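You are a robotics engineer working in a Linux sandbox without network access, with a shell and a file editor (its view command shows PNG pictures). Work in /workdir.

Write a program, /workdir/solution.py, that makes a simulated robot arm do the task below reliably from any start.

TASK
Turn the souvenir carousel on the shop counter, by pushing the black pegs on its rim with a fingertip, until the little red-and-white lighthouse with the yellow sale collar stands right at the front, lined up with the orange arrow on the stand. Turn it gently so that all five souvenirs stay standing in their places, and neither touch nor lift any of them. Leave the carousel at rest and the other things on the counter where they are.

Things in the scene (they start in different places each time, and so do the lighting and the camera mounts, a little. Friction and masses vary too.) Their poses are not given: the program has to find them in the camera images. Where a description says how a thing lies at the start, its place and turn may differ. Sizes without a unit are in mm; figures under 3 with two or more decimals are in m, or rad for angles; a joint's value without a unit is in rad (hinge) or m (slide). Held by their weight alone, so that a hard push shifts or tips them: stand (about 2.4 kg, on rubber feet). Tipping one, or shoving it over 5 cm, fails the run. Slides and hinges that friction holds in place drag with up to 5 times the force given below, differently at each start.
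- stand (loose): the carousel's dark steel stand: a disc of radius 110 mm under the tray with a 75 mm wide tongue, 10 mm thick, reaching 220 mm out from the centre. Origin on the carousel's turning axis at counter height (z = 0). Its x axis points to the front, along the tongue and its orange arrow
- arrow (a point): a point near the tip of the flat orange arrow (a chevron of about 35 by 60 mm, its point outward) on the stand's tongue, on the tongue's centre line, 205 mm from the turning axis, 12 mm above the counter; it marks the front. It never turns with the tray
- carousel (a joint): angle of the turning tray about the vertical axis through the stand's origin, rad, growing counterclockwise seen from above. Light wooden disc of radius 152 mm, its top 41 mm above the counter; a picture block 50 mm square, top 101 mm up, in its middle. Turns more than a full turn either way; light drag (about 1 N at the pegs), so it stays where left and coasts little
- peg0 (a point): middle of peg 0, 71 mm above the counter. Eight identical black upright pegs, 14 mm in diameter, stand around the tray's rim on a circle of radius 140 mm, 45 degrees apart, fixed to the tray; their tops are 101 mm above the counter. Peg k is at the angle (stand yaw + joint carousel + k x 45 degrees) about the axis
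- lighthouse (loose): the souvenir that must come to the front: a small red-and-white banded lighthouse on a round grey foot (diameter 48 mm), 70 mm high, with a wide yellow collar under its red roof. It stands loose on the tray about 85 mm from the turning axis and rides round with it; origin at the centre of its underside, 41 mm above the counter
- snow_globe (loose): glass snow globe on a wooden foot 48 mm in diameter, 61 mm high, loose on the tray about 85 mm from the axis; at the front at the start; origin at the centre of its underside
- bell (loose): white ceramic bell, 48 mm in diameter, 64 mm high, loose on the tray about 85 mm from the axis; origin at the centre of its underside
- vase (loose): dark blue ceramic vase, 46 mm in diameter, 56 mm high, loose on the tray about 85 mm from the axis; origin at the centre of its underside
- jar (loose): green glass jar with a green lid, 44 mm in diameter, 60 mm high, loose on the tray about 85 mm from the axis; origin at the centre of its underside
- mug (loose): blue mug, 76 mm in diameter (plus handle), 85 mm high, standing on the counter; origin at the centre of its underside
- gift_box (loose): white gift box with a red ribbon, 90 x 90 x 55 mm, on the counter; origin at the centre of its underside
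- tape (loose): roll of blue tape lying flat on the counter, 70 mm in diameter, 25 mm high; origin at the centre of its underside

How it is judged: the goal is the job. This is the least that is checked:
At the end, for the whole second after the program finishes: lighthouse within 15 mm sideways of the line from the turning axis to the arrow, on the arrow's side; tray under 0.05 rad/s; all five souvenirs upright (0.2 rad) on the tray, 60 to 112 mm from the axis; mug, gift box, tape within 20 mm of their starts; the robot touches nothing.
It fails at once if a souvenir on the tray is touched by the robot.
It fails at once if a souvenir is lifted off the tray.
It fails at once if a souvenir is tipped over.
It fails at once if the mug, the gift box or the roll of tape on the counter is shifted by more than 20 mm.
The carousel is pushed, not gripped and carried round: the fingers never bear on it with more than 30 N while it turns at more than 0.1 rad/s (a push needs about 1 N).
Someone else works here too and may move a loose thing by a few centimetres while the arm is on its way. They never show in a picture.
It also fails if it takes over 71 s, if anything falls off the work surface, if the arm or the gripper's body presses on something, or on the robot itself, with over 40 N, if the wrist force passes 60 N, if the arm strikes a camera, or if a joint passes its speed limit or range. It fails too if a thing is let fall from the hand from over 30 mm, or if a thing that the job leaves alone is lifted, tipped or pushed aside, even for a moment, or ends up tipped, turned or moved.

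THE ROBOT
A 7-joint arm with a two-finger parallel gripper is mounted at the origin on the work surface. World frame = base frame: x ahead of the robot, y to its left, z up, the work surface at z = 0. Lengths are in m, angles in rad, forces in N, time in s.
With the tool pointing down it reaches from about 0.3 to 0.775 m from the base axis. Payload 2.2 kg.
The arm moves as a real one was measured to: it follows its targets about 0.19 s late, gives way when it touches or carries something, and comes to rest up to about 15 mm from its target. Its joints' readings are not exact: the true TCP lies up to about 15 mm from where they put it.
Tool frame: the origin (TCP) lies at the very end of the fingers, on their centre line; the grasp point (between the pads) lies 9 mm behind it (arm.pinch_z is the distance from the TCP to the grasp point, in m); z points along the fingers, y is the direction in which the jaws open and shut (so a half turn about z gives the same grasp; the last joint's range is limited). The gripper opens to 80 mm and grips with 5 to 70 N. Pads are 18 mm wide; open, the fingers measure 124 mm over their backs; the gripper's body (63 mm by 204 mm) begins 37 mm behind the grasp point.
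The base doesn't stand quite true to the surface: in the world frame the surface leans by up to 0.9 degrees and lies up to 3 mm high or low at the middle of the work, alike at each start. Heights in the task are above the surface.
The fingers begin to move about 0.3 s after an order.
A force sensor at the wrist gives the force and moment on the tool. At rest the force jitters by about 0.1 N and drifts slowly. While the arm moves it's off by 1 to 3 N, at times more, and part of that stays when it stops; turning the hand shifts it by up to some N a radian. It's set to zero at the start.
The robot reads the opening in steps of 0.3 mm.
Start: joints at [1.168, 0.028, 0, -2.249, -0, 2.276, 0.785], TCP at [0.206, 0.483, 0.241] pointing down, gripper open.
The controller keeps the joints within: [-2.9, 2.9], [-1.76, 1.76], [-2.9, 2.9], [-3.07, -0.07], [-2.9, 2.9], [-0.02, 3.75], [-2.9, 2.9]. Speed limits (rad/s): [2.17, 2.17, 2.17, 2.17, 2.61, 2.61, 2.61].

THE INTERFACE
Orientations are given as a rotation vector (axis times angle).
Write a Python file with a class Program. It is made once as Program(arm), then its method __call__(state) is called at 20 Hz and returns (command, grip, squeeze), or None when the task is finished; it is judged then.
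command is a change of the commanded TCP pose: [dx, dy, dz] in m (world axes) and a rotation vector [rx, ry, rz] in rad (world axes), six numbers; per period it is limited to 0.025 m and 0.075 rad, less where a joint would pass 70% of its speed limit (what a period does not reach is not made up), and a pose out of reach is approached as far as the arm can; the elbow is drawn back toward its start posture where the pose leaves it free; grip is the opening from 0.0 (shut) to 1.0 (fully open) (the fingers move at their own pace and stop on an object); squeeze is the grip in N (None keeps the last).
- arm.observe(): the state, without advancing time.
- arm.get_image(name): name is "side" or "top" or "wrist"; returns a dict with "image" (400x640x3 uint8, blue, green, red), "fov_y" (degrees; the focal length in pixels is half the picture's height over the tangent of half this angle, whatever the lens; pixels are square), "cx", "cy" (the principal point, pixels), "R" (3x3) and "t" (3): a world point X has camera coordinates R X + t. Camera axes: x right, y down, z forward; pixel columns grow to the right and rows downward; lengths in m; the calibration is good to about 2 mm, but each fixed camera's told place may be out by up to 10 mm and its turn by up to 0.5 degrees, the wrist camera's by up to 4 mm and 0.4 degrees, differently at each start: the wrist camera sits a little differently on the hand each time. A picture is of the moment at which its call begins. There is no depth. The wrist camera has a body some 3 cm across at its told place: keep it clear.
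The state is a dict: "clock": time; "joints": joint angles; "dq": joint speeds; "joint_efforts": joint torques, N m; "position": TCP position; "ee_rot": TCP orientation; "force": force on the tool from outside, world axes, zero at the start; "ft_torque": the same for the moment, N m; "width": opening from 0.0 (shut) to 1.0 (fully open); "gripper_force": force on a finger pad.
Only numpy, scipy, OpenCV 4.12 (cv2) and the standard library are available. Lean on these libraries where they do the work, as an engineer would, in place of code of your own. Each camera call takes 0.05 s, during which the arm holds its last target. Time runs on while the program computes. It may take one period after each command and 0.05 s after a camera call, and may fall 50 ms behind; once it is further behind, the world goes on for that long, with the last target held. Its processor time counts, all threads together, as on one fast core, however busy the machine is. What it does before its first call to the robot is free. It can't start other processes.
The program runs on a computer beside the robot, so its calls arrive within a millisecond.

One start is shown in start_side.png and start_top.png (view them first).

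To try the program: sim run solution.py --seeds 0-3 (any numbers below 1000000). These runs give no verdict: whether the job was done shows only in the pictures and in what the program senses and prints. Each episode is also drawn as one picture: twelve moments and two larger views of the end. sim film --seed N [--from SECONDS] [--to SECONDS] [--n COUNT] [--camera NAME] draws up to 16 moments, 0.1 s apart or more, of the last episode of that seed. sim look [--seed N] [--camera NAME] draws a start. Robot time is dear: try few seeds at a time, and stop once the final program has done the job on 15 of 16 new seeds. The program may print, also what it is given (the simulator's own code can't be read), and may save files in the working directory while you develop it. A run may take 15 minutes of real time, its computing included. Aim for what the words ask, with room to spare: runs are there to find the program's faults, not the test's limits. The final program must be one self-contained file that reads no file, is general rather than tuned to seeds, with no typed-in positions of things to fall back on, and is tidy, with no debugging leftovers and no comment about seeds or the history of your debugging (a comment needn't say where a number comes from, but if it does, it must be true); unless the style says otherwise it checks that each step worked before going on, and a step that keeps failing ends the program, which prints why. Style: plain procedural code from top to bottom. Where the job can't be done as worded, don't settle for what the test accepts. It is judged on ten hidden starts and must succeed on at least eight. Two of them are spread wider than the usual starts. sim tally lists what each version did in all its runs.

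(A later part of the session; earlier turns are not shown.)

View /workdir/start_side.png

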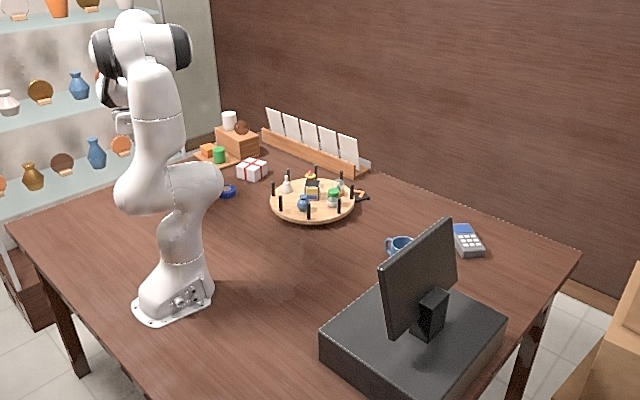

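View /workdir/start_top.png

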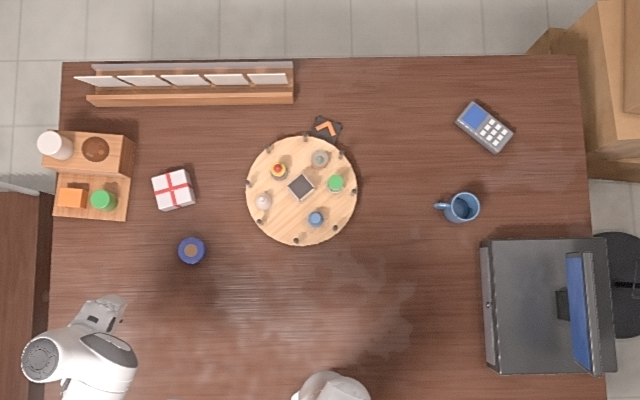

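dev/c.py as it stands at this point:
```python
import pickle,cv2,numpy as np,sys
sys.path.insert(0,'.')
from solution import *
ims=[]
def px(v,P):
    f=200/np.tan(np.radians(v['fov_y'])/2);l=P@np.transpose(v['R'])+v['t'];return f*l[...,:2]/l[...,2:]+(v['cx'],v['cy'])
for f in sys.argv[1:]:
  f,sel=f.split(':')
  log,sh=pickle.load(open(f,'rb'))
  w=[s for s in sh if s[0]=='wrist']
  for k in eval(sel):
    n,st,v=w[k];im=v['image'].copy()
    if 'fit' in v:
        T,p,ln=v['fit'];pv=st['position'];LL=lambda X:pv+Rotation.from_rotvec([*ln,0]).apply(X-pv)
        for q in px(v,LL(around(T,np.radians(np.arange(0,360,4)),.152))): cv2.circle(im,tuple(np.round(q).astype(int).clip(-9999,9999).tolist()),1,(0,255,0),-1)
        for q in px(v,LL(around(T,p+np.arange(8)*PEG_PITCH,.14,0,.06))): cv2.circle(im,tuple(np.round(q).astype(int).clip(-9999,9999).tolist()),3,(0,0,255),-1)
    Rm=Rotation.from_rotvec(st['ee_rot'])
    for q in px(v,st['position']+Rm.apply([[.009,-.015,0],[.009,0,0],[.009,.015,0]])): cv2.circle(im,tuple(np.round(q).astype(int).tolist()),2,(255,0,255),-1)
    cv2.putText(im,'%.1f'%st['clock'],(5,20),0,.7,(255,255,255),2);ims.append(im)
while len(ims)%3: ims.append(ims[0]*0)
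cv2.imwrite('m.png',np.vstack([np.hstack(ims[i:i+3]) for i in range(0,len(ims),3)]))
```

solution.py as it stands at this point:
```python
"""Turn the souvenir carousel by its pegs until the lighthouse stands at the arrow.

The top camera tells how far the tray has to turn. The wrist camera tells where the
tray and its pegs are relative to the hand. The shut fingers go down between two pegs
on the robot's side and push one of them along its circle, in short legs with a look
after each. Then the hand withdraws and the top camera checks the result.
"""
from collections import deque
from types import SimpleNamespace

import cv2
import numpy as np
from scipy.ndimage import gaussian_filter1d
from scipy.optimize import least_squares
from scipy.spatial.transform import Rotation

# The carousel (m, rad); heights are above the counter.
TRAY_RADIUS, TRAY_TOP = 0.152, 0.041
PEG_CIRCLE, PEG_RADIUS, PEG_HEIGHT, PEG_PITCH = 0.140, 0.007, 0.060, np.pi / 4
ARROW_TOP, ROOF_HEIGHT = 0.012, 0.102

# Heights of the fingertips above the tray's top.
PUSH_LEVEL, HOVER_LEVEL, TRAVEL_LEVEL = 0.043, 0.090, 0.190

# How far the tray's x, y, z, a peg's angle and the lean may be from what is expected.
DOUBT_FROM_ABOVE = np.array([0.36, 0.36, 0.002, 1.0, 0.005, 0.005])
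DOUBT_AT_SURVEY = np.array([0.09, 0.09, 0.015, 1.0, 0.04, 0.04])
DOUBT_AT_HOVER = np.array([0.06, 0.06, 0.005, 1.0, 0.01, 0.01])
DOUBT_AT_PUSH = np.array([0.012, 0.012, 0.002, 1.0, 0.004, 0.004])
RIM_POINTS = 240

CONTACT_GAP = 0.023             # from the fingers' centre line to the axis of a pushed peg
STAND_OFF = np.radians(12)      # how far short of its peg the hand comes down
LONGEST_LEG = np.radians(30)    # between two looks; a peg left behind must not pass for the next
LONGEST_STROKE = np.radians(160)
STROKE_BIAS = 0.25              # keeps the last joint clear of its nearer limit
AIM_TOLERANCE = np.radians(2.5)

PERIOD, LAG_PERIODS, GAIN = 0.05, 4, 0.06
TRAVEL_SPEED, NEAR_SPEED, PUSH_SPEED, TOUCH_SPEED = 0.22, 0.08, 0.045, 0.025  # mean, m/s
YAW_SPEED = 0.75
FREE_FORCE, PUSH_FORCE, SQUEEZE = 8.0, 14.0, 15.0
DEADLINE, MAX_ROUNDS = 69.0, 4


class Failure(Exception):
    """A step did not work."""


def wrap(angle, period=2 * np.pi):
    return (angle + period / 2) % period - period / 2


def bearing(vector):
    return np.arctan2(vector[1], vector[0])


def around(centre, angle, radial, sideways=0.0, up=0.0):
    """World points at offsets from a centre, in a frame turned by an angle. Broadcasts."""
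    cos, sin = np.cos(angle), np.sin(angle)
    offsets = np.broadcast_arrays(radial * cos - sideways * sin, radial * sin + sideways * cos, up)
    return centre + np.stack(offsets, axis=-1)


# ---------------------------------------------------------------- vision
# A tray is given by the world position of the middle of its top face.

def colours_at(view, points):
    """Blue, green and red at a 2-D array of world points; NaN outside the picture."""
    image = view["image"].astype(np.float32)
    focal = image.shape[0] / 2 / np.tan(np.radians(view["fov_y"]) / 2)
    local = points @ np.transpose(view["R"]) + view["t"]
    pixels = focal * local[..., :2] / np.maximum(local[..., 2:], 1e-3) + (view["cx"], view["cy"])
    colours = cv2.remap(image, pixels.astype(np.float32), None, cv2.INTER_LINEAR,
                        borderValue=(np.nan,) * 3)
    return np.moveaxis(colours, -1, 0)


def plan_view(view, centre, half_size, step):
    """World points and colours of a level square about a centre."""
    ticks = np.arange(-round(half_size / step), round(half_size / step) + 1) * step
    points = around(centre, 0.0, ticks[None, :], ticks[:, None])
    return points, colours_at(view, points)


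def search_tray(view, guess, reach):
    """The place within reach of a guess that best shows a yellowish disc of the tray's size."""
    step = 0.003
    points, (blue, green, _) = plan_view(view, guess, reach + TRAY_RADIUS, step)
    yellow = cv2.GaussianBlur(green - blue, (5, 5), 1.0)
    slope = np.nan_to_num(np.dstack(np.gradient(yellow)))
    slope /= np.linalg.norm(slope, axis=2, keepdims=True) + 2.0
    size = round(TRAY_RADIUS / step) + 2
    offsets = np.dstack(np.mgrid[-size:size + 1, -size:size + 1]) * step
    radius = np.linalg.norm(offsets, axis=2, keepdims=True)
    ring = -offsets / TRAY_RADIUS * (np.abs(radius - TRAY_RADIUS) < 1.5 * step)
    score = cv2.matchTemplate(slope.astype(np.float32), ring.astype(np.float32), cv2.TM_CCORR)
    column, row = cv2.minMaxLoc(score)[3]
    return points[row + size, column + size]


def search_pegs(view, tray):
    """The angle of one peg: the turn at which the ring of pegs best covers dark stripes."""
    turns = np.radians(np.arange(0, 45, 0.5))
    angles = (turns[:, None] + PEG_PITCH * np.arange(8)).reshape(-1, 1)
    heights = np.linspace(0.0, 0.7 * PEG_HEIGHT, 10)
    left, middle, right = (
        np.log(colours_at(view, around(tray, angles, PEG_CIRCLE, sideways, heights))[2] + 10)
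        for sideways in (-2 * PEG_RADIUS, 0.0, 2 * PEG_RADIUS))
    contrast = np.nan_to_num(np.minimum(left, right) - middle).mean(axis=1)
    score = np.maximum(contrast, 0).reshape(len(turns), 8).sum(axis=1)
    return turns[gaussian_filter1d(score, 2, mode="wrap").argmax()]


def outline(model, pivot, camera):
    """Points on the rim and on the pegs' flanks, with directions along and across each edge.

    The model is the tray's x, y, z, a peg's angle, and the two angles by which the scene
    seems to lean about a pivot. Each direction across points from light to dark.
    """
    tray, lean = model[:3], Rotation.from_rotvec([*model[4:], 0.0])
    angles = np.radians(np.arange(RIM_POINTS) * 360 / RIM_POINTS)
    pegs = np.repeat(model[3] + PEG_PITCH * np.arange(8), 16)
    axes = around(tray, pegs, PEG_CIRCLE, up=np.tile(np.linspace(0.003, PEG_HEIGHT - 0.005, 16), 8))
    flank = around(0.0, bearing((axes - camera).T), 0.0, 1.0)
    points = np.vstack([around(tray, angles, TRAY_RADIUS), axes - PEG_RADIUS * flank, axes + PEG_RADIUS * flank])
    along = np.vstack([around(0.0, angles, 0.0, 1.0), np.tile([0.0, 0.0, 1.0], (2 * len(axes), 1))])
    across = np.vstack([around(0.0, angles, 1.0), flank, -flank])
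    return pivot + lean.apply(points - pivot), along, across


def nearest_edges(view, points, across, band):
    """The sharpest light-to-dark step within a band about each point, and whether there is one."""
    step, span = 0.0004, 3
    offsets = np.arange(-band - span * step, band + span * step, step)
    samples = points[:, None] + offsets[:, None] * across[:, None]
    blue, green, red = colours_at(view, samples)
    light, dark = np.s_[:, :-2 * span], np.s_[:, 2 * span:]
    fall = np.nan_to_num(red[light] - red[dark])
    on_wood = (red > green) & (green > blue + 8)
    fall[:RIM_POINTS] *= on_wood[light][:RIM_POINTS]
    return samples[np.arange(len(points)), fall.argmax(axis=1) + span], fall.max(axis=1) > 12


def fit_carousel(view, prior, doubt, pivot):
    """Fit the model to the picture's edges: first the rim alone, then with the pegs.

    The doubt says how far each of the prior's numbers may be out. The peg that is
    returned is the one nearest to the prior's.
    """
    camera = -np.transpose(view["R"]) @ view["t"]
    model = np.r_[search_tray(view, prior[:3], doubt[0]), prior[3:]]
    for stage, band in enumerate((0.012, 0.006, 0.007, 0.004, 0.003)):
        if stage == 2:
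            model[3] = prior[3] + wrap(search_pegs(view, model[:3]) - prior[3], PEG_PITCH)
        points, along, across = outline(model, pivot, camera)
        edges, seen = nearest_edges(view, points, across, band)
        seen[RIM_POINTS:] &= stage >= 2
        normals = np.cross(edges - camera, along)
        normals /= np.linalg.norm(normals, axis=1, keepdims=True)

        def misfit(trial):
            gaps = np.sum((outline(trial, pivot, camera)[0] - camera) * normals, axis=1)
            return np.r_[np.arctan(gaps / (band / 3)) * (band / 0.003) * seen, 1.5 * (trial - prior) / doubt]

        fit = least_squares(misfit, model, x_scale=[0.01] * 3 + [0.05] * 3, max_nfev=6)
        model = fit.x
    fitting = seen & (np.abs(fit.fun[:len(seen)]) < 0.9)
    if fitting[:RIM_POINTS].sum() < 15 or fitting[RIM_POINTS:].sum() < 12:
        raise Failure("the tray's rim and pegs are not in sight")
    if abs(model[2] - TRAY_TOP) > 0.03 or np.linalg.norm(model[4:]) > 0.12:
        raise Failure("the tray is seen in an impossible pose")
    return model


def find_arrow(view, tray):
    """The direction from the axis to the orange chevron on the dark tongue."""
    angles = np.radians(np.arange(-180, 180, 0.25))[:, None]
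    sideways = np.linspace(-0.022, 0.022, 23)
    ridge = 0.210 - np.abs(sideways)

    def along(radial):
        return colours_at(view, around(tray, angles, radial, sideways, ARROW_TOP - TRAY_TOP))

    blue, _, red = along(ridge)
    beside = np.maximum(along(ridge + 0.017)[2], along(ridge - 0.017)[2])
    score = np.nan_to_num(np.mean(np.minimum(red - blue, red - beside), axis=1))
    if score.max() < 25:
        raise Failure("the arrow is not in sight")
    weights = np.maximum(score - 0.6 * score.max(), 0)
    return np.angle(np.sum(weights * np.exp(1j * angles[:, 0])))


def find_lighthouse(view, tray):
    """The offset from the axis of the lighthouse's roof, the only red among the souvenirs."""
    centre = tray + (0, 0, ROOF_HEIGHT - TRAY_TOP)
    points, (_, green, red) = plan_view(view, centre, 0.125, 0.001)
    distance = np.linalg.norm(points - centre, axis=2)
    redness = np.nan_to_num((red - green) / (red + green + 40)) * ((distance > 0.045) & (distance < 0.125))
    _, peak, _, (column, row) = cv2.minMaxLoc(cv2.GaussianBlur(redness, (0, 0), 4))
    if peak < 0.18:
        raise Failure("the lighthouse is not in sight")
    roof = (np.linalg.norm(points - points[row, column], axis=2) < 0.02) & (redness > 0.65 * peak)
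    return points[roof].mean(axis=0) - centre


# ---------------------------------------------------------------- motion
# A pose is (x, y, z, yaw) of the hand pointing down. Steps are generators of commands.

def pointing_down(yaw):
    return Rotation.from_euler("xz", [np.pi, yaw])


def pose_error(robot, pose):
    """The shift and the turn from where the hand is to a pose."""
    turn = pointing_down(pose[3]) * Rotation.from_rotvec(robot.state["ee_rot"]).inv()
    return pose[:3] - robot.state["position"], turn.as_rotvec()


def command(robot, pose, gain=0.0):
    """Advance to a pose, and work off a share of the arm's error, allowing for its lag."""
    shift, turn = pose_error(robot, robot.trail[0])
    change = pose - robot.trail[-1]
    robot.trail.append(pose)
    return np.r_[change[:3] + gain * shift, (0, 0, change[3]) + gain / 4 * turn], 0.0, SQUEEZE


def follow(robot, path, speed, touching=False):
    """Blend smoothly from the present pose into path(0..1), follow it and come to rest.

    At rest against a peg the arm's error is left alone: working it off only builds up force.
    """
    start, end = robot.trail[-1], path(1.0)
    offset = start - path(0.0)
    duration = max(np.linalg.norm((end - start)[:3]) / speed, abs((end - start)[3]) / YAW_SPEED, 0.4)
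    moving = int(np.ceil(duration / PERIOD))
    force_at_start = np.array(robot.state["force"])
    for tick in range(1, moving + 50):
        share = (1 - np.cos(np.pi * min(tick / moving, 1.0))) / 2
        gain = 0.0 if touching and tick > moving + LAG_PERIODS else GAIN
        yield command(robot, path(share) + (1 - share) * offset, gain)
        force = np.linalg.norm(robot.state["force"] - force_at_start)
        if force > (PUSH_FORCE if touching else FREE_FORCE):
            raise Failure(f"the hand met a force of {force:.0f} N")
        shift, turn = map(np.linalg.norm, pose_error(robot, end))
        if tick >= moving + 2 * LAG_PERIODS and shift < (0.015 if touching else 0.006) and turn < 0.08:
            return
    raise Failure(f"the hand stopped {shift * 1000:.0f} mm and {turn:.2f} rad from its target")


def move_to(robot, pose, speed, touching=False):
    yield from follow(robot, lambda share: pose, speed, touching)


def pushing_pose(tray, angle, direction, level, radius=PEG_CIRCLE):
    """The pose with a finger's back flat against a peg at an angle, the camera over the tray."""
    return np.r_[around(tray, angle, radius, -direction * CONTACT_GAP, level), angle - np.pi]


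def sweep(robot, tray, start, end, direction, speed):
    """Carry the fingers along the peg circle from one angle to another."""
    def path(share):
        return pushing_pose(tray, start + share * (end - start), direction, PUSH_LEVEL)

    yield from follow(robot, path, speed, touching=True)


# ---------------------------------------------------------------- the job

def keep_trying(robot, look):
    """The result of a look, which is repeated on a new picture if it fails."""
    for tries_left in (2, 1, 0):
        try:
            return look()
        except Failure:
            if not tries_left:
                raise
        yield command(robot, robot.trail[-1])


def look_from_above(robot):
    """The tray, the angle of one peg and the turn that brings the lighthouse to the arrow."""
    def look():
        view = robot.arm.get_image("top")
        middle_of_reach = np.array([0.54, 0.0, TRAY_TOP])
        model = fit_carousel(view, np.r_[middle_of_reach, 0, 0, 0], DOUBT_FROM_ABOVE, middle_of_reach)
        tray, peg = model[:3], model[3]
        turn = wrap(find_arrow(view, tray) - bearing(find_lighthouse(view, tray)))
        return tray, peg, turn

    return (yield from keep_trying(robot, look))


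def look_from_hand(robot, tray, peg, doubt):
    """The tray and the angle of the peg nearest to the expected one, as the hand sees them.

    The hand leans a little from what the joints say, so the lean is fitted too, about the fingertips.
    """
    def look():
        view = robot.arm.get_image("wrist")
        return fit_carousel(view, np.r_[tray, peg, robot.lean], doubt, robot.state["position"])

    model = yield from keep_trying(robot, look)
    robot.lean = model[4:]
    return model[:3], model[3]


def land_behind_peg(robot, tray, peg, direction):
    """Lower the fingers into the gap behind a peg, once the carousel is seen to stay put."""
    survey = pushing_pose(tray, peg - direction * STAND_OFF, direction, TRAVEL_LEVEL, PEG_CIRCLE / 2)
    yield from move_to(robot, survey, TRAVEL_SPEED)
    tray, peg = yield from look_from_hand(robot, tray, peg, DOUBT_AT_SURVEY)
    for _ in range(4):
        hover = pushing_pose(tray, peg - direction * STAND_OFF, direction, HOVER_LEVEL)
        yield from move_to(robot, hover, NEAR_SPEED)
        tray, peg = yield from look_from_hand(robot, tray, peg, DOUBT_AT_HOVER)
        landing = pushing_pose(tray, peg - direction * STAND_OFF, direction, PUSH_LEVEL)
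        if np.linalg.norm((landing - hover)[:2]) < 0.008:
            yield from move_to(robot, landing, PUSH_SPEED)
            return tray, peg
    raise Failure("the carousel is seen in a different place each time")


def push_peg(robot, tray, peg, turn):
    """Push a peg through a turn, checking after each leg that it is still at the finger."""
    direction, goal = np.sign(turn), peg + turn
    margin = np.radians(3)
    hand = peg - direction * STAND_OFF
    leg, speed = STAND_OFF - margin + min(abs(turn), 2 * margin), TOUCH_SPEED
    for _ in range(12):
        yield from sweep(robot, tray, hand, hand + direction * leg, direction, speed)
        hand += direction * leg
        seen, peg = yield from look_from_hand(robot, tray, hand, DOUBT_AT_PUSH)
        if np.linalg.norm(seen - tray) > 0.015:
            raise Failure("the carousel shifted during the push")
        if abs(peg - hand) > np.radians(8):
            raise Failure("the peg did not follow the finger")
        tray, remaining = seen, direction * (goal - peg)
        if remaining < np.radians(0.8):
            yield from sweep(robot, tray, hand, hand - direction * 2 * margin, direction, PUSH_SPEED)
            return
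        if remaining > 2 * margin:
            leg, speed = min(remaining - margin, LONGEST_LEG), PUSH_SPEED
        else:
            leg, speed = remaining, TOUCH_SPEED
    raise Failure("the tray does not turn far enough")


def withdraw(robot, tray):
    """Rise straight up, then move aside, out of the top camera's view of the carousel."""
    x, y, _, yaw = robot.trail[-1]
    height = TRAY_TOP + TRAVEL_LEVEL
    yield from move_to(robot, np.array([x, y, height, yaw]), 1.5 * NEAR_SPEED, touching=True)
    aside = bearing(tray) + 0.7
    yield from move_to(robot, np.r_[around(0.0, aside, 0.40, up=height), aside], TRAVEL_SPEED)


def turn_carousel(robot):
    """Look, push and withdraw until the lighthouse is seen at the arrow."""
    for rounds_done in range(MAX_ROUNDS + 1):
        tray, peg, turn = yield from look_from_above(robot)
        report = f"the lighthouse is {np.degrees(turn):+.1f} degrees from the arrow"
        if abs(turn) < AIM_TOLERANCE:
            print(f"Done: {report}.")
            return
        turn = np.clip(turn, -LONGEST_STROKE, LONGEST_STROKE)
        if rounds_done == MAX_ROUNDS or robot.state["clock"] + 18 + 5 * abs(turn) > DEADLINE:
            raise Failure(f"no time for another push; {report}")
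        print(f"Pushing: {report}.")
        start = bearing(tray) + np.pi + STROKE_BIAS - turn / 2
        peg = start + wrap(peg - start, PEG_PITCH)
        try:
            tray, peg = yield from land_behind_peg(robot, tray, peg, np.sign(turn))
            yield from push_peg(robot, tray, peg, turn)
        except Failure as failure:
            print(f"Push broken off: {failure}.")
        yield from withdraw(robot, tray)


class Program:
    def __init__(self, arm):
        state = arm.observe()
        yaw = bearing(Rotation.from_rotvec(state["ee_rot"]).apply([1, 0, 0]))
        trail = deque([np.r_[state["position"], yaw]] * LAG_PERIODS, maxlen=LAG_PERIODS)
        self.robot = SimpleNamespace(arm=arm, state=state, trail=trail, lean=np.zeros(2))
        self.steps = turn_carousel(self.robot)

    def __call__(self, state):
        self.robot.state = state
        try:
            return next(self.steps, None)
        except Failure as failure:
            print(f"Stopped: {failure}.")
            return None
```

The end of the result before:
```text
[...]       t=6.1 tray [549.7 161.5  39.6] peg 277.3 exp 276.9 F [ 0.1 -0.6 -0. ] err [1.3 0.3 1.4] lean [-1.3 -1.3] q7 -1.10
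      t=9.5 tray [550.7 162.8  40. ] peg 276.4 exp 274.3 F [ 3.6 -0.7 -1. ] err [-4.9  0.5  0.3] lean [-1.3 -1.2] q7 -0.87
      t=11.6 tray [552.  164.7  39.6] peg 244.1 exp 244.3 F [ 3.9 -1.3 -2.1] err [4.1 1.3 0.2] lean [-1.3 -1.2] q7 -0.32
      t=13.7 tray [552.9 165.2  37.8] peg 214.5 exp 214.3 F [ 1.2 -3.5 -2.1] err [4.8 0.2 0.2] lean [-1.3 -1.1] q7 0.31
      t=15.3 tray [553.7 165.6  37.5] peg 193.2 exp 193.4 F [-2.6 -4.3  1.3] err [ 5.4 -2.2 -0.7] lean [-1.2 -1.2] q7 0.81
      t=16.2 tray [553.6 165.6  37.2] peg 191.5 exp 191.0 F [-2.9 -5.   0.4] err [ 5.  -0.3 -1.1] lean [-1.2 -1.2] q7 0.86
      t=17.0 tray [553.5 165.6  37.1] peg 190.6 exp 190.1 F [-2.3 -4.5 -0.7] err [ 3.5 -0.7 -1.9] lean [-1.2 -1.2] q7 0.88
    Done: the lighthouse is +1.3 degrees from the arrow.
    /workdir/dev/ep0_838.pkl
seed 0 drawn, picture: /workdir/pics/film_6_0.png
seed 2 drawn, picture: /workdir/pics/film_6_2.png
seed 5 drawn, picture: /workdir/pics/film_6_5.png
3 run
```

```bash
cd /workdir; python3 dev/c.py "dev/ep2_838.pkl:[2,4,6,8]" "dev/ep1_838.pkl:[2,4,6,7]" "dev/ep0_838.pkl:[2,4,5,7]"
cat > dev/f.py <<'E'
import pickle,numpy as np,sys
sys.path.insert(0,'.')
from solution import *
for f in sys.argv[1:]:
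  log,sh=pickle.load(open(f,'rb'))
  fits=[(s[1]['clock'],s[2]['fit'][0]) for s in sh if 'fit' in s[2]]
  R=[];F=[]
  for st,tr in log:
    T=[t for c,t in fits if c<=st['clock']]
    if not T: continue
    T=T[-1];m=st['position']-T
    if tr[0][2]-T[2]<.048: R.append([np.sqrt(m[0]**2+m[1]**2-.023**2)-.14,m[2]]);F.append(np.linalg.norm(st['force']))
  R=np.array(R)*1e3
  if len(R): print(f,'radial',R[:,0].min().round(1),R[:,0].max().round(1),'level',R[8:,1].min().round(1),R[8:,1].max().round(1),'F',np.max(F).round(1),'q7',max(abs(s['joints'][6]) for s,_ in log).round(2),'q4',min(s['joints'][3] for s,_ in log).round(2))
E
python3 dev/f.py dev/ep*
```

View /workdir/m.png

View /workdir/pics/film_6_0.png

```text
dev/ep0_838.pkl radial -4.2 5.4 level 35.4 48.7 F 6.5 q7 1.1 q4 -2.7
dev/ep1_838.pkl radial -2.5 4.7 level 35.9 45.5 F 3.8 q7 2.45 q4 -2.74
dev/ep2_838.pkl radial -4.7 6.3 level 36.4 46.1 F 8.3 q7 1.97 q4 -2.73
```

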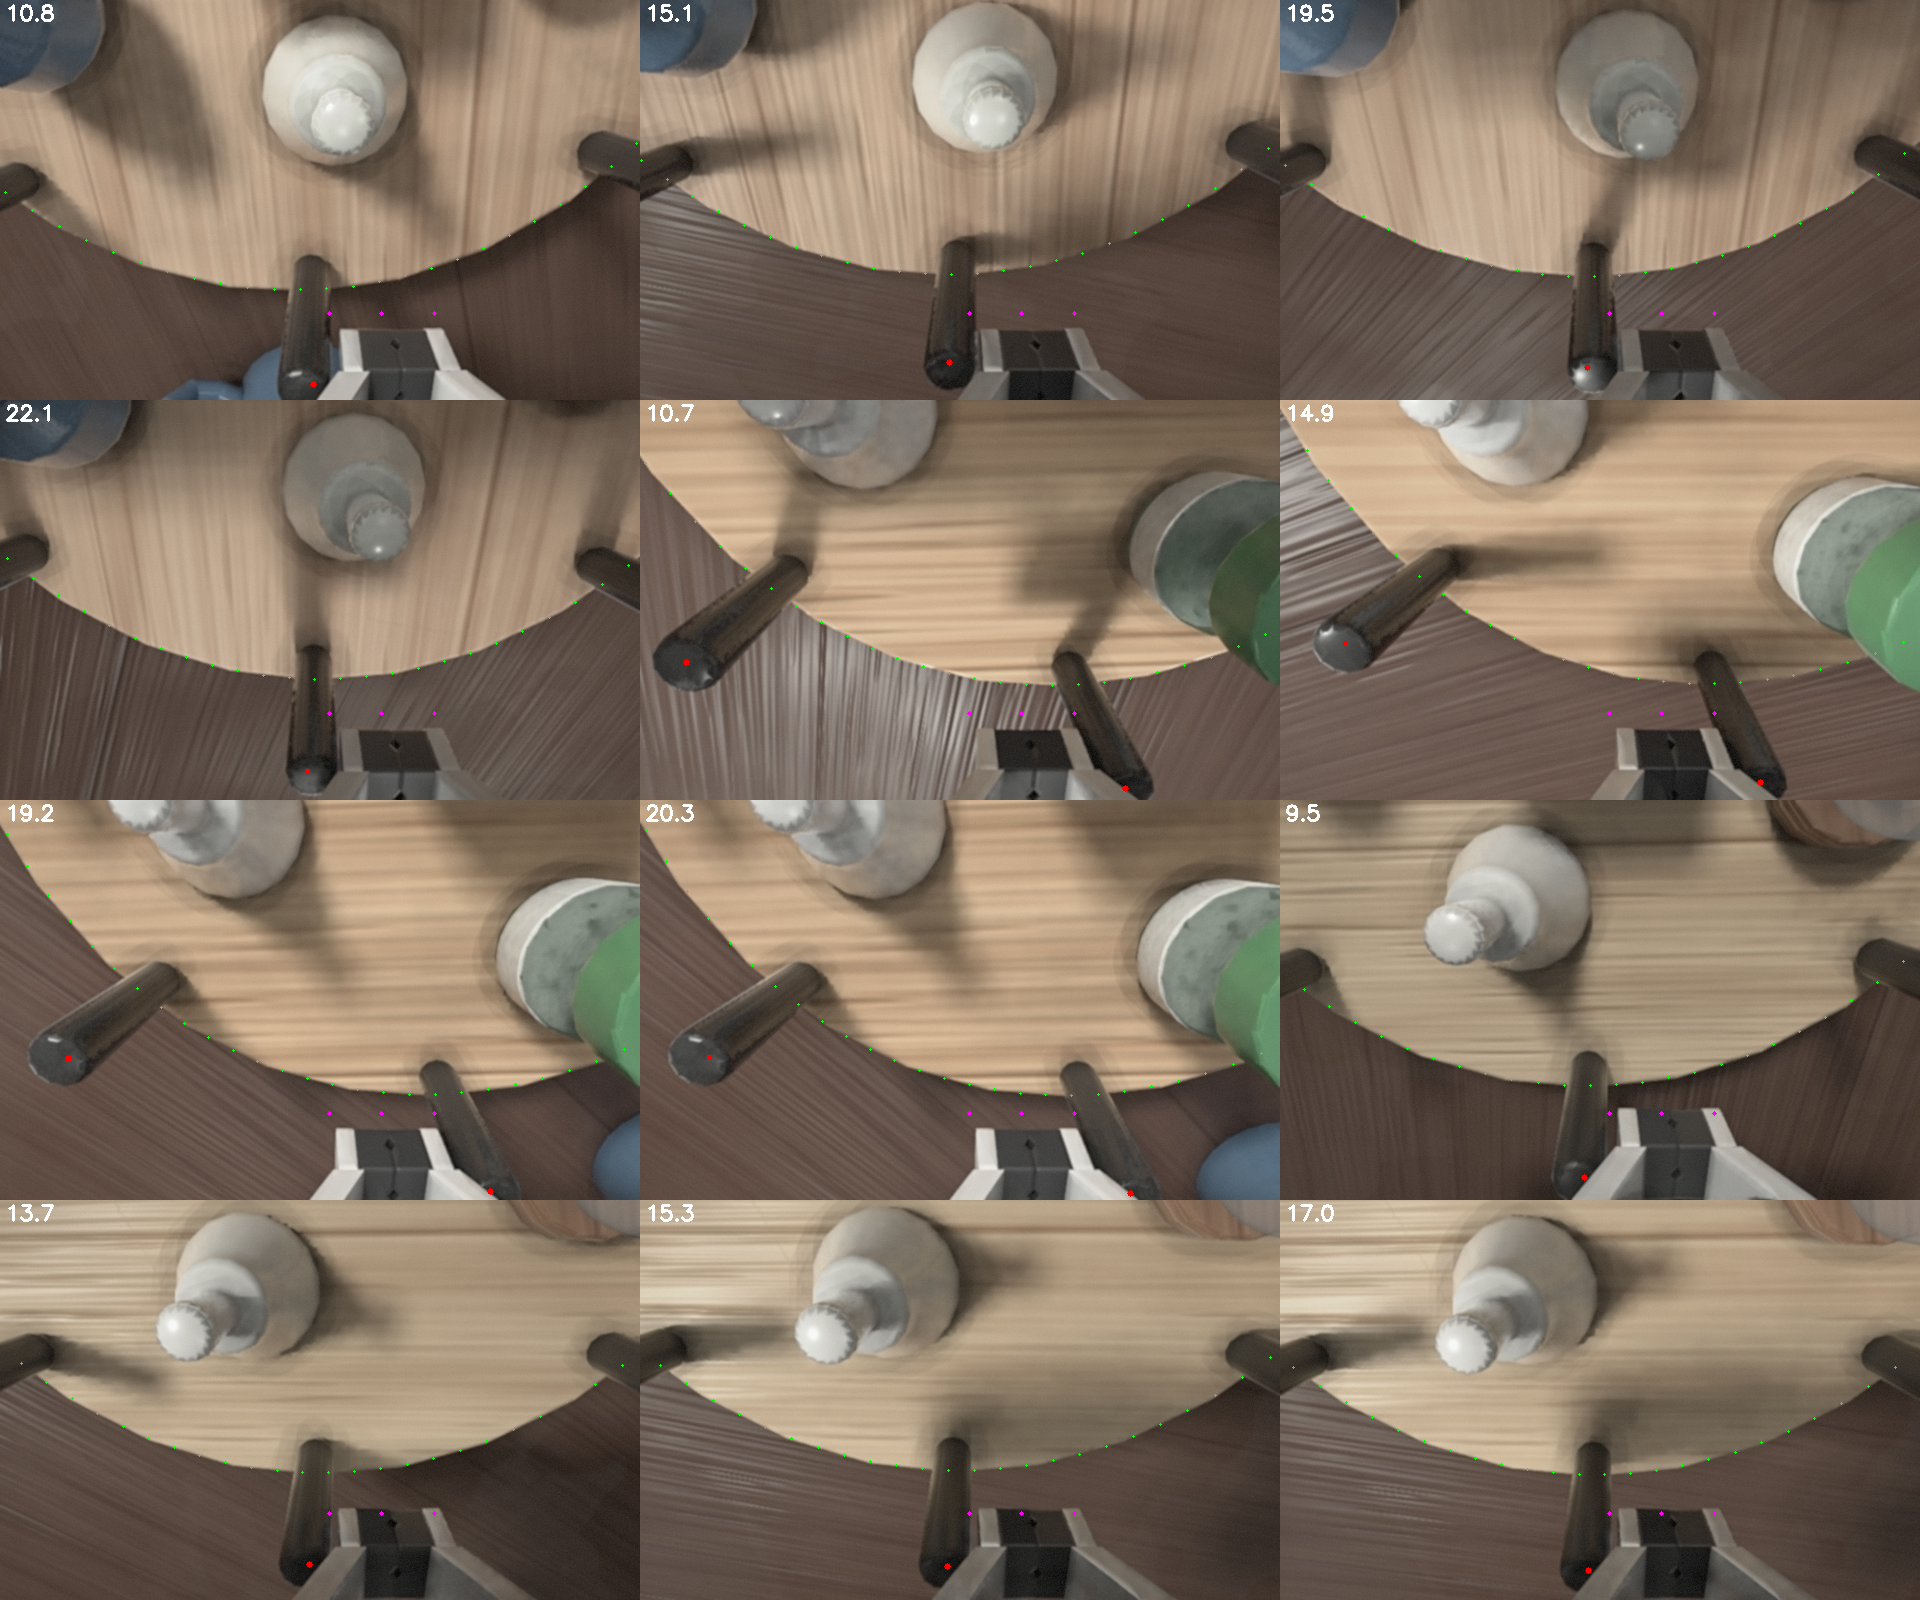

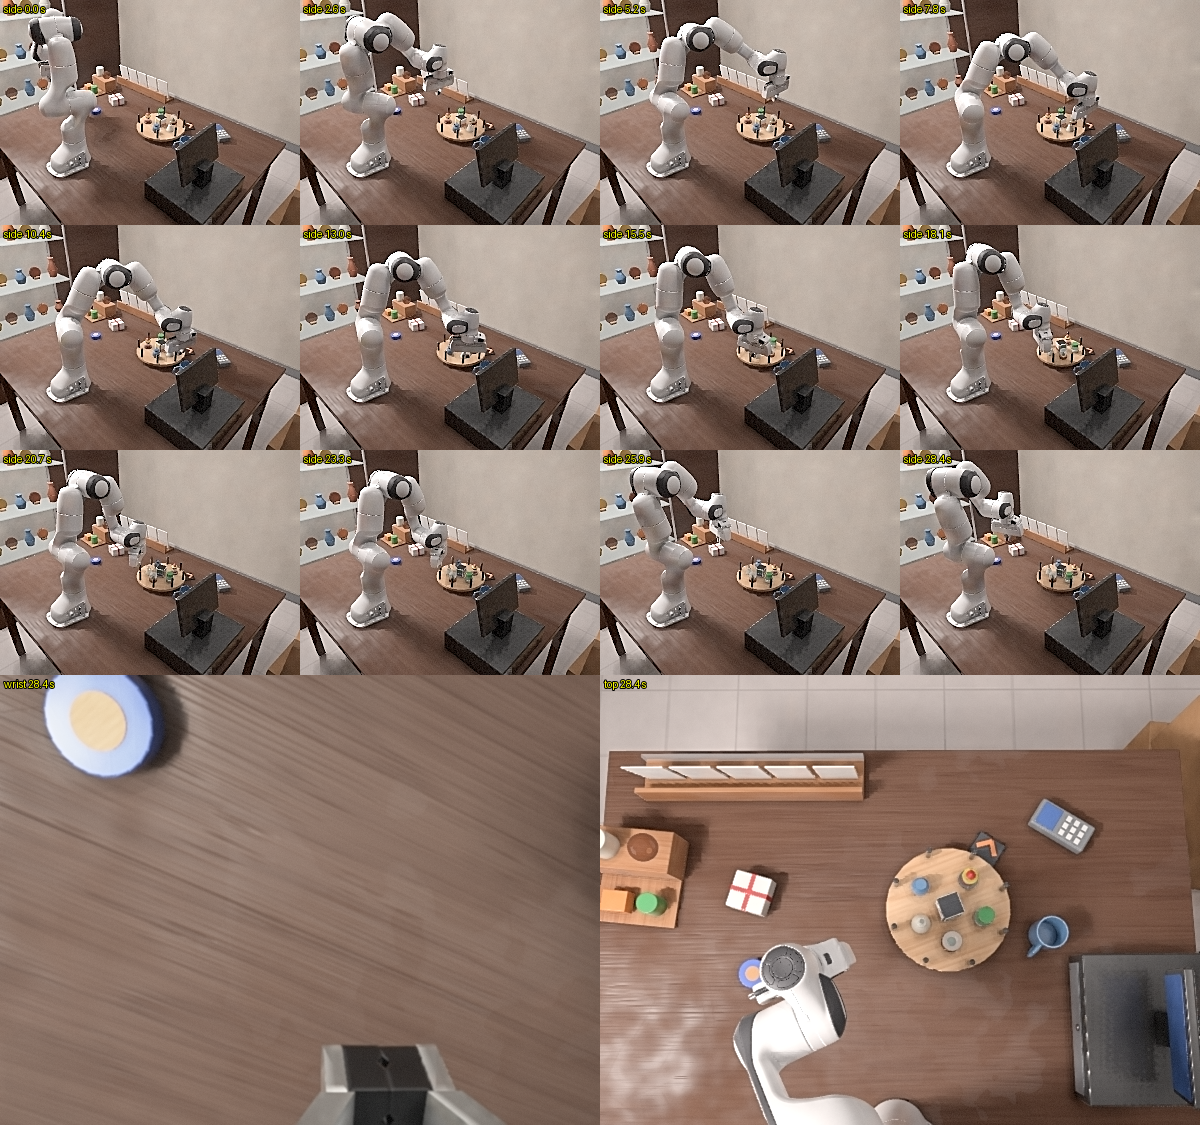

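```bash
cd /workdir; python3 - <<'E'
s=open('solution.py').read()
s=s.replace('''def follow(robot, path, speed, touching=False):
    """Blend smoothly from the present pose into path(0..1), follow it and come to rest.

    At rest against a peg the arm's error is left alone: working it off only builds up force.
    """
''','''def follow(robot, path, speed, contact_force=None):
    """Blend smoothly from the present pose into path(0..1), follow it and come to rest.

    A move that may touch a peg names the force it may meet. At the end of such a move
    the arm's error is left alone: working it off against the peg only builds up force.
    """
    touching = contact_force is not None
    if not touching:
        robot.free_force = np.array(robot.state["force"])
''').replace('''    force_at_start = np.array(robot.state["force"])
''','').replace('''- force_at_start)
        if force > (PUSH_FORCE if touching else FREE_FORCE):
''','''- robot.free_force)
        if force > (contact_force if touching else BUMP_FORCE):
            for pose in list(reversed(robot.trail)):
                yield command(robot, pose)
''').replace("speed, touching=False):","speed, contact_force=None):").replace("speed, touching)","speed, contact_force)").replace("path, speed, touching=True)","path, speed, PUSH_FORCE)").replace("NEAR_SPEED, touching=True)","NEAR_SPEED, RETREAT_FORCE)").replace("FREE_FORCE, PUSH_FORCE, SQUEEZE = 8.0, 14.0, 15.0","BUMP_FORCE, PUSH_FORCE, RETREAT_FORCE, SQUEEZE = 8.0, 15.0, 30.0, 15.0").replace("lean=np.zeros(2))","lean=np.zeros(2), free_force=np.zeros(3))")
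open('solution.py','w').write(s)
E
cat > dev/g.py <<'E'
import pickle,numpy as np,sys,cv2
rows=[]
for f in sys.argv[1:]:
  t=[s[2]['image'][70:310,100:560] for s in pickle.load(open(f,'rb'))[1] if s[0]=='top']
  a=t[0].copy();cv2.putText(a,f[4:],(5,20),0,.6,(255,255,255),2)
  rows.append(np.hstack([a,t[-1],cv2.absdiff(t[0],t[-1])*2]))
cv2.imwrite('m.png',np.vstack(rows))
E
rm dev/ep*; cat solution.py dev/tail.py > dev/run.py; sim run dev/run.py --seeds 10-15; python3 dev/f.py dev/ep*;python3 dev/g.py dev/ep*
```

View /workdir/m.png

```text
seed 10: ran (20.76 s, 0.36 s of it while the program computed)
  peaks (forces smoothed over 0.04 s; joint_speed as a share of its limit): {'wrist_N': 6.71, 'joint_speed': 0.3}
  printed:
    Pushing: the lighthouse is +70.1 degrees from the arrow.
      t=3.0 tray [528.1  27.5  38.9] peg 161.0 exp 159.7 F [0.8 0.3 0.2] err [-1.2  5.1  0.9] lean [-1.3 -0.6] q7 1.56
      t=4.9 tray [528.9  32.5  37.6] peg 161.8 exp 161.0 F [ 0.3  0.2 -0.3] err [0.5 0.1 2.9] lean [-1.3 -0.6] q7 1.61
      t=8.4 tray [527.1  34.   37.1] peg 163.4 exp 164.8 F [ 2.2  2.9 -1.1] err [-2.6 -2.6  0.9] lean [-1.4 -0.7] q7 1.28
      t=10.5 tray [523.6  31.9  37.1] peg 194.2 exp 194.8 F [ 1.8  3.6 -0.8] err [ 0.7  0.5 -0.7] lean [-1.4 -0.7] q7 0.55
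      t=12.7 tray [521.1  27.8  37.1] peg 224.7 exp 224.8 F [-3.7  0.9  3.7] err [ 3.3  6.  -3.6] lean [-1.4 -0.8] q7 -0.16
      t=13.5 tray [521.   27.   37.3] peg 229.7 exp 229.0 F [-3.3  1.   4.6] err [-0.6  3.9 -3.4] lean [-1.4 -0.9] q7 -0.25
      t=14.4 tray [520.7  26.5  37.2] peg 231.5 exp 231.2 F [-3.6  0.9  5.2] err [-0.4  2.  -2. ] lean [-1.4 -0.9] q7 -0.29
    Done: the lighthouse is +0.2 degrees from the arrow.
    /workdir/dev/ep0_838.pkl
seed 11: ran (22.95 s, 0.3 s of it while the program computed)
  peaks (forces smoothed over 0.04 s; joint_speed as a share of its limit): {'wrist_N': 8.09, 'joint_speed': 0.33}
  printed:
    Pushing: the lighthouse is -73.1 degrees from the arrow.
      t=4.5 tray [545.   31.1  41.9] peg 248.2 exp 248.2 F [ 0.2 -0.4  0.1] err [-5.4 -0.4  1.9] lean [-2.7 -1.3] q7 -0.73
      t=6.5 tray [543.7  29.1  42.5] peg 248.3 exp 248.2 F [-0.2  0.   0. ] err [2.  0.6 1.7] lean [-2.4 -1.4] q7 -0.86
      t=9.9 tray [543.3  30.2  42.4] peg 248.2 exp 245.3 F [ 3.4 -1.6 -2.3] err [-4.7  1.7  1.8] lean [-2.3 -1.4] q7 -0.62
      t=12.1 tray [542.7  34.   41.1] peg 216.9 exp 215.3 F [ 3.3 -2.3 -2. ] err [ 3.1  0.2 -1.9] lean [-2.3 -1.4] q7 -0.01
      t=14.2 tray [543.   37.6  39.5] peg 186.9 exp 185.3 F [-0.9 -3.4  3.1] err [ 3.3 -1.2 -1.7] lean [-2.3 -1.4] q7 0.70
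      t=15.3 tray [543.5  38.6  38.9] peg 176.3 exp 176.6 F [-2.4 -3.1  4.9] err [ 3.2 -3.7 -3. ] lean [-2.2 -1.4] q7 0.92
      t=16.1 tray [543.8  38.4  39.2] peg 176.1 exp 175.5 F [-3.6 -3.4  5.6] err [ 3.6 -0.2 -3.5] lean [-2.1 -1.4] q7 0.94
      t=17.0 tray [543.4  38.5  38.6] peg 175.5 exp 174.6 F [-4.1 -3.4  5.8] err [ 3.4  0.1 -2.8] lean [-2.1 -1.3] q7 0.96
    Done: the lighthouse is -0.0 degrees from the arrow.
    /workdir/dev/ep2_838.pkl
seed 12: ran (26.6 s, 0.2 s of it while the program computed)
  peaks (forces smoothed over 0.04 s; joint_speed as a share of its limit): {'wrist_N': 7.23, 'joint_speed': 0.51}
  printed:
    Pushing: the lighthouse is -134.4 degrees from the arrow.
      t=3.8 tray [495.5 186.3  42.9] peg 284.7 exp 284.5 F [-0.2 -0.1 -0.2] err [-4.4 -1.6  3.7] lean [-1.9 -1.5] q7 -1.05
      t=5.8 tray [495.3 186.6  45.2] peg 285.0 exp 284.7 F [-0.1 -0.   0.2] err [0.7 1.  1.7] lean [-2.1 -1.2] q7 -1.17
      t=9.2 tray [495.6 186.9  44.8] peg 283.7 exp 282.0 F [ 3.1  0.6 -2.2] err [-4.1 -0.2  2.1] lean [-2.1 -1.2] q7 -0.95
      t=11.3 tray [495.9 189.7  43.9] peg 252.0 exp 252.0 F [ 2.7 -0.6 -2.2] err [ 3.5  1.9 -2. ] lean [-2.1 -1.2] q7 -0.41
      t=13.4 tray [496.  191.6  41.4] peg 222.1 exp 222.0 F [ 0.7 -3.2  1.7] err [ 4.4  0.4 -1.1] lean [-2.  -1.2] q7 0.25
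      t=15.6 tray [497.6 193.2  40. ] peg 192.0 exp 192.0 F [-1.6 -3.1  4.7] err [ 2.8 -2.2 -1.3] lean [-1.9 -1.2] q7 0.97
      t=17.7 tray [499.4 193.9  39.4] peg 161.3 exp 162.0 F [-1.8 -2.5  5. ] err [ 1. -4. -2.] lean [-1.8 -1.2] q7 1.67
      t=18.6 tray [499.9 193.2  39.4] peg 152.6 exp 154.3 F [-2.2 -2.2  5.2] err [ 0.7 -4.6 -1. ] lean [-1.7 -1.3] q7 1.83
      t=19.5 tray [499.7 193.   39.1] peg 151.7 exp 152.2 F [-3.3 -1.5  5. ] err [ 2.3 -2.   0.6] lean [-1.6 -1.4] q7 1.87
      t=20.3 tray [499.7 192.8  39. ] peg 150.8 exp 151.0 F [-4.3 -0.8  5. ] err [ 2.1 -1.5  0.2] lean [-1.5 -1.4] q7 1.89
    Done: the lighthouse is +1.1 degrees from the arrow.
    /workdir/dev/ep3_838.pkl
seed 13: ran (22.14 s, 0.19 s of it while the program computed)
  peaks (forces smoothed over 0.04 s; joint_speed as a share of its limit): {'wrist_N': 6.03, 'joint_speed': 0.28}
  printed:
    Pushing: the lighthouse is +75.3 degrees from the arrow.
      t=4.4 tray [555.6 -57.   44.1] peg 148.3 exp 148.0 F [0.9 0.4 0.2] err [-5.1 -0.2  2.7] lean [-1.9 -1.8] q7 1.59
      t=6.4 tray [560.4 -52.8  41.9] peg 149.2 exp 148.3 F [1.  0.6 0.3] err [ 4.7  0.2 -0.3] lean [-1.9 -1.8] q7 1.66
      t=9.8 tray [561.5 -51.9  41.2] peg 152.9 exp 152.2 F [ 3.5  2.3 -1.4] err [-2.8 -1.6  1.2] lean [-1.9 -1.8] q7 1.35
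      t=11.9 tray [561.6 -51.6  41.1] peg 183.8 exp 182.2 F [ 2.6  3.2 -0.4] err [ 1.1  0.6 -1. ] lean [-1.9 -1.8] q7 0.65
      t=14.0 tray [561.2 -51.6  42.3] peg 213.8 exp 212.2 F [-3.5  1.7  3.6] err [ 5.3  4.5 -3.6] lean [-2.  -1.8] q7 -0.05
      t=14.9 tray [561.  -51.9  42.9] peg 222.5 exp 219.9 F [-4.1  0.8  3.7] err [ 1.8  5.4 -1.5] lean [-2.  -1.8] q7 -0.20
      t=15.8 tray [561.2 -51.7  43.4] peg 223.9 exp 221.9 F [-4.4  0.3  3.4] err [1.2 2.3 0. ] lean [-2.  -1.8] q7 -0.24
    Done: the lighthouse is +1.0 degrees from the arrow.
    /workdir/dev/ep1_838.pkl
seed 14: ran (28.78 s, 0.18 s of it while the program computed)
  peaks (forces smoothed over 0.04 s; joint_speed as a share of its limit): {'wrist_N': 2.69, 'joint_speed': 0.37}
  printed:
    Pushing: the lighthouse is -141.3 degrees from the arrow.
      t=5.3 tray [ 561.2 -139.8   45.9] peg 255.1 exp 255.2 F [ 0.2  0.2 -0.1] err [-5.7  1.8  0.5] lean [-2.5 -0.8] q7 -1.15
      t=7.4 tray [ 561.3 -142.1   45.8] peg 255.5 exp 255.1 F [ 0.2 -0.   0.1] err [-0.3  0.   1.8] lean [-2.  -0.6] q7 -1.24
      t=10.8 tray [ 562.  -141.5   45.6] peg 253.3 exp 252.5 F [ 0.9 -0.  -1. ] err [-0.6  1.   0.9] lean [-2.  -0.5] q7 -1.01
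      t=12.9 tray [ 561.2 -138.9   44. ] peg 222.8 exp 222.5 F [ 0.5 -0.5 -0.5] err [ 4.6 -0.3 -1.3] lean [-2.  -0.6] q7 -0.49
      t=15.1 tray [ 561.8 -135.8   42.2] peg 193.0 exp 192.5 F [ 0.4 -1.  -0.5] err [ 1.6 -3.1 -0.1] lean [-2.  -0.6] q7 0.12
      t=17.2 tray [ 563.4 -133.2   41. ] peg 163.6 exp 162.5 F [-0.3 -0.9  0.9] err [ 0.8 -2.1 -0.6] lean [-1.9 -0.7] q7 0.83
      t=19.4 tray [ 565.  -132.2   40.3] peg 133.4 exp 132.5 F [-1.4  0.1  1.1] err [ 1.3 -3.8 -1.9] lean [-1.8 -0.8] q7 1.52
      t=20.8 tray [ 566.1 -132.7   41. ] peg 115.6 exp 116.5 F [-1.2  0.5  1.8] err [-3.4 -2.3  0.1] lean [-1.8 -0.9] q7 1.86
      t=21.6 tray [ 565.8 -132.6   40.7] peg 115.3 exp 115.2 F [-1.2  1.2  1. ] err [-0.3 -1.   0.9] lean [-1.7 -1. ] q7 1.88
      t=22.5 tray [ 565.8 -132.9   41. ] peg 114.3 exp 114.2 F [-1.5  0.6  0.7] err [-0.4 -0.7  0.5] lean [-1.7 -1.1] q7 1.90
    Done: the lighthouse is -0.5 degrees from the arrow.
    /workdir/dev/ep5_838.pkl
seed 15: ran (21.69 s, 0.14 s of it while the program computed)
  peaks (forces smoothed over 0.04 s; joint_speed as a share of its limit): {'wrist_N': 3.53, 'joint_speed': 0.4}
  printed:
    Pushing: the lighthouse is -73.0 degrees from the arrow.
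      t=4.0 tray [543.3 174.8  44.9] peg 264.5 exp 264.6 F [-0.4  0.2  0.2] err [-4.7 -2.   2.5] lean [-2.8 -1.9] q7 -0.76
      t=6.0 tray [543.1 173.3  46. ] peg 265.1 exp 264.5 F [-0.3  0.   0.1] err [1.9 0.8 2.4] lean [-2.5 -2. ] q7 -0.88
      t=9.4 tray [543.8 174.5  44.8] peg 261.4 exp 262.1 F [ 1.3 -0.  -0. ] err [-1.3  0.9  0.6] lean [-2.5 -1.9] q7 -0.64
      t=11.5 tray [545.  179.1  42.8] peg 230.8 exp 232.1 F [ 2.  -0.4 -0. ] err [ 3.4  0.2 -1.2] lean [-2.4 -1.8] q7 -0.05
      t=13.6 tray [548.2 183.6  42. ] peg 201.2 exp 202.1 F [ 0.2 -2.   2.4] err [ 3.  -0.8 -1.2] lean [-2.3 -1.8] q7 0.64
      t=14.5 tray [549.3 183.8  41.8] peg 193.5 exp 195.9 F [-0.6 -1.9  1.2] err [ 5.3 -1.2 -1.2] lean [-2.2 -1.8] q7 0.79
      t=15.4 tray [549.5 183.8  41.7] peg 192.8 exp 194.5 F [-0.6 -2.2  0.5] err [ 5.3  0.6 -1.4] lean [-2.1 -1.8] q7 0.82
    Done: the lighthouse is +0.1 degrees from the arrow.
    /workdir/dev/ep4_838.pkl
seed 10 drawn, picture: /workdir/pics/film_12_10.png
seed 11 drawn, picture: /workdir/pics/film_12_11.png
seed 12 drawn, picture: /workdir/pics/film_12_12.png
seed 13 drawn, picture: /workdir/pics/film_12_13.png
seed 14 drawn, picture: /workdir/pics/film_12_14.png
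seed 15 drawn, picture: /workdir/pics/film_12_15.png
6 run
dev/ep0_838.pkl radial -3.9 6.4 level 36.2 46.8 F 7.0 q7 1.61 q4 -2.76
dev/ep1_838.pkl radial -6.0 7.5 level 35.7 46.9 F 5.9 q7 1.66 q4 -2.7
dev/ep2_838.pkl radial -0.8 4.8 level 35.6 46.6 F 8.3 q7 0.96 q4 -2.72
dev/ep3_838.pkl radial -3.4 5.6 level 35.9 46.6 F 7.7 q7 1.89 q4 -2.76
dev/ep4_838.pkl radial -1.0 7.2 level 35.9 46.2 F 3.9 q7 0.88 q4 -2.69
dev/ep5_838.pkl radial -4.5 6.6 level 35.9 47.0 F 3.4 q7 1.9 q4 -2.66
```

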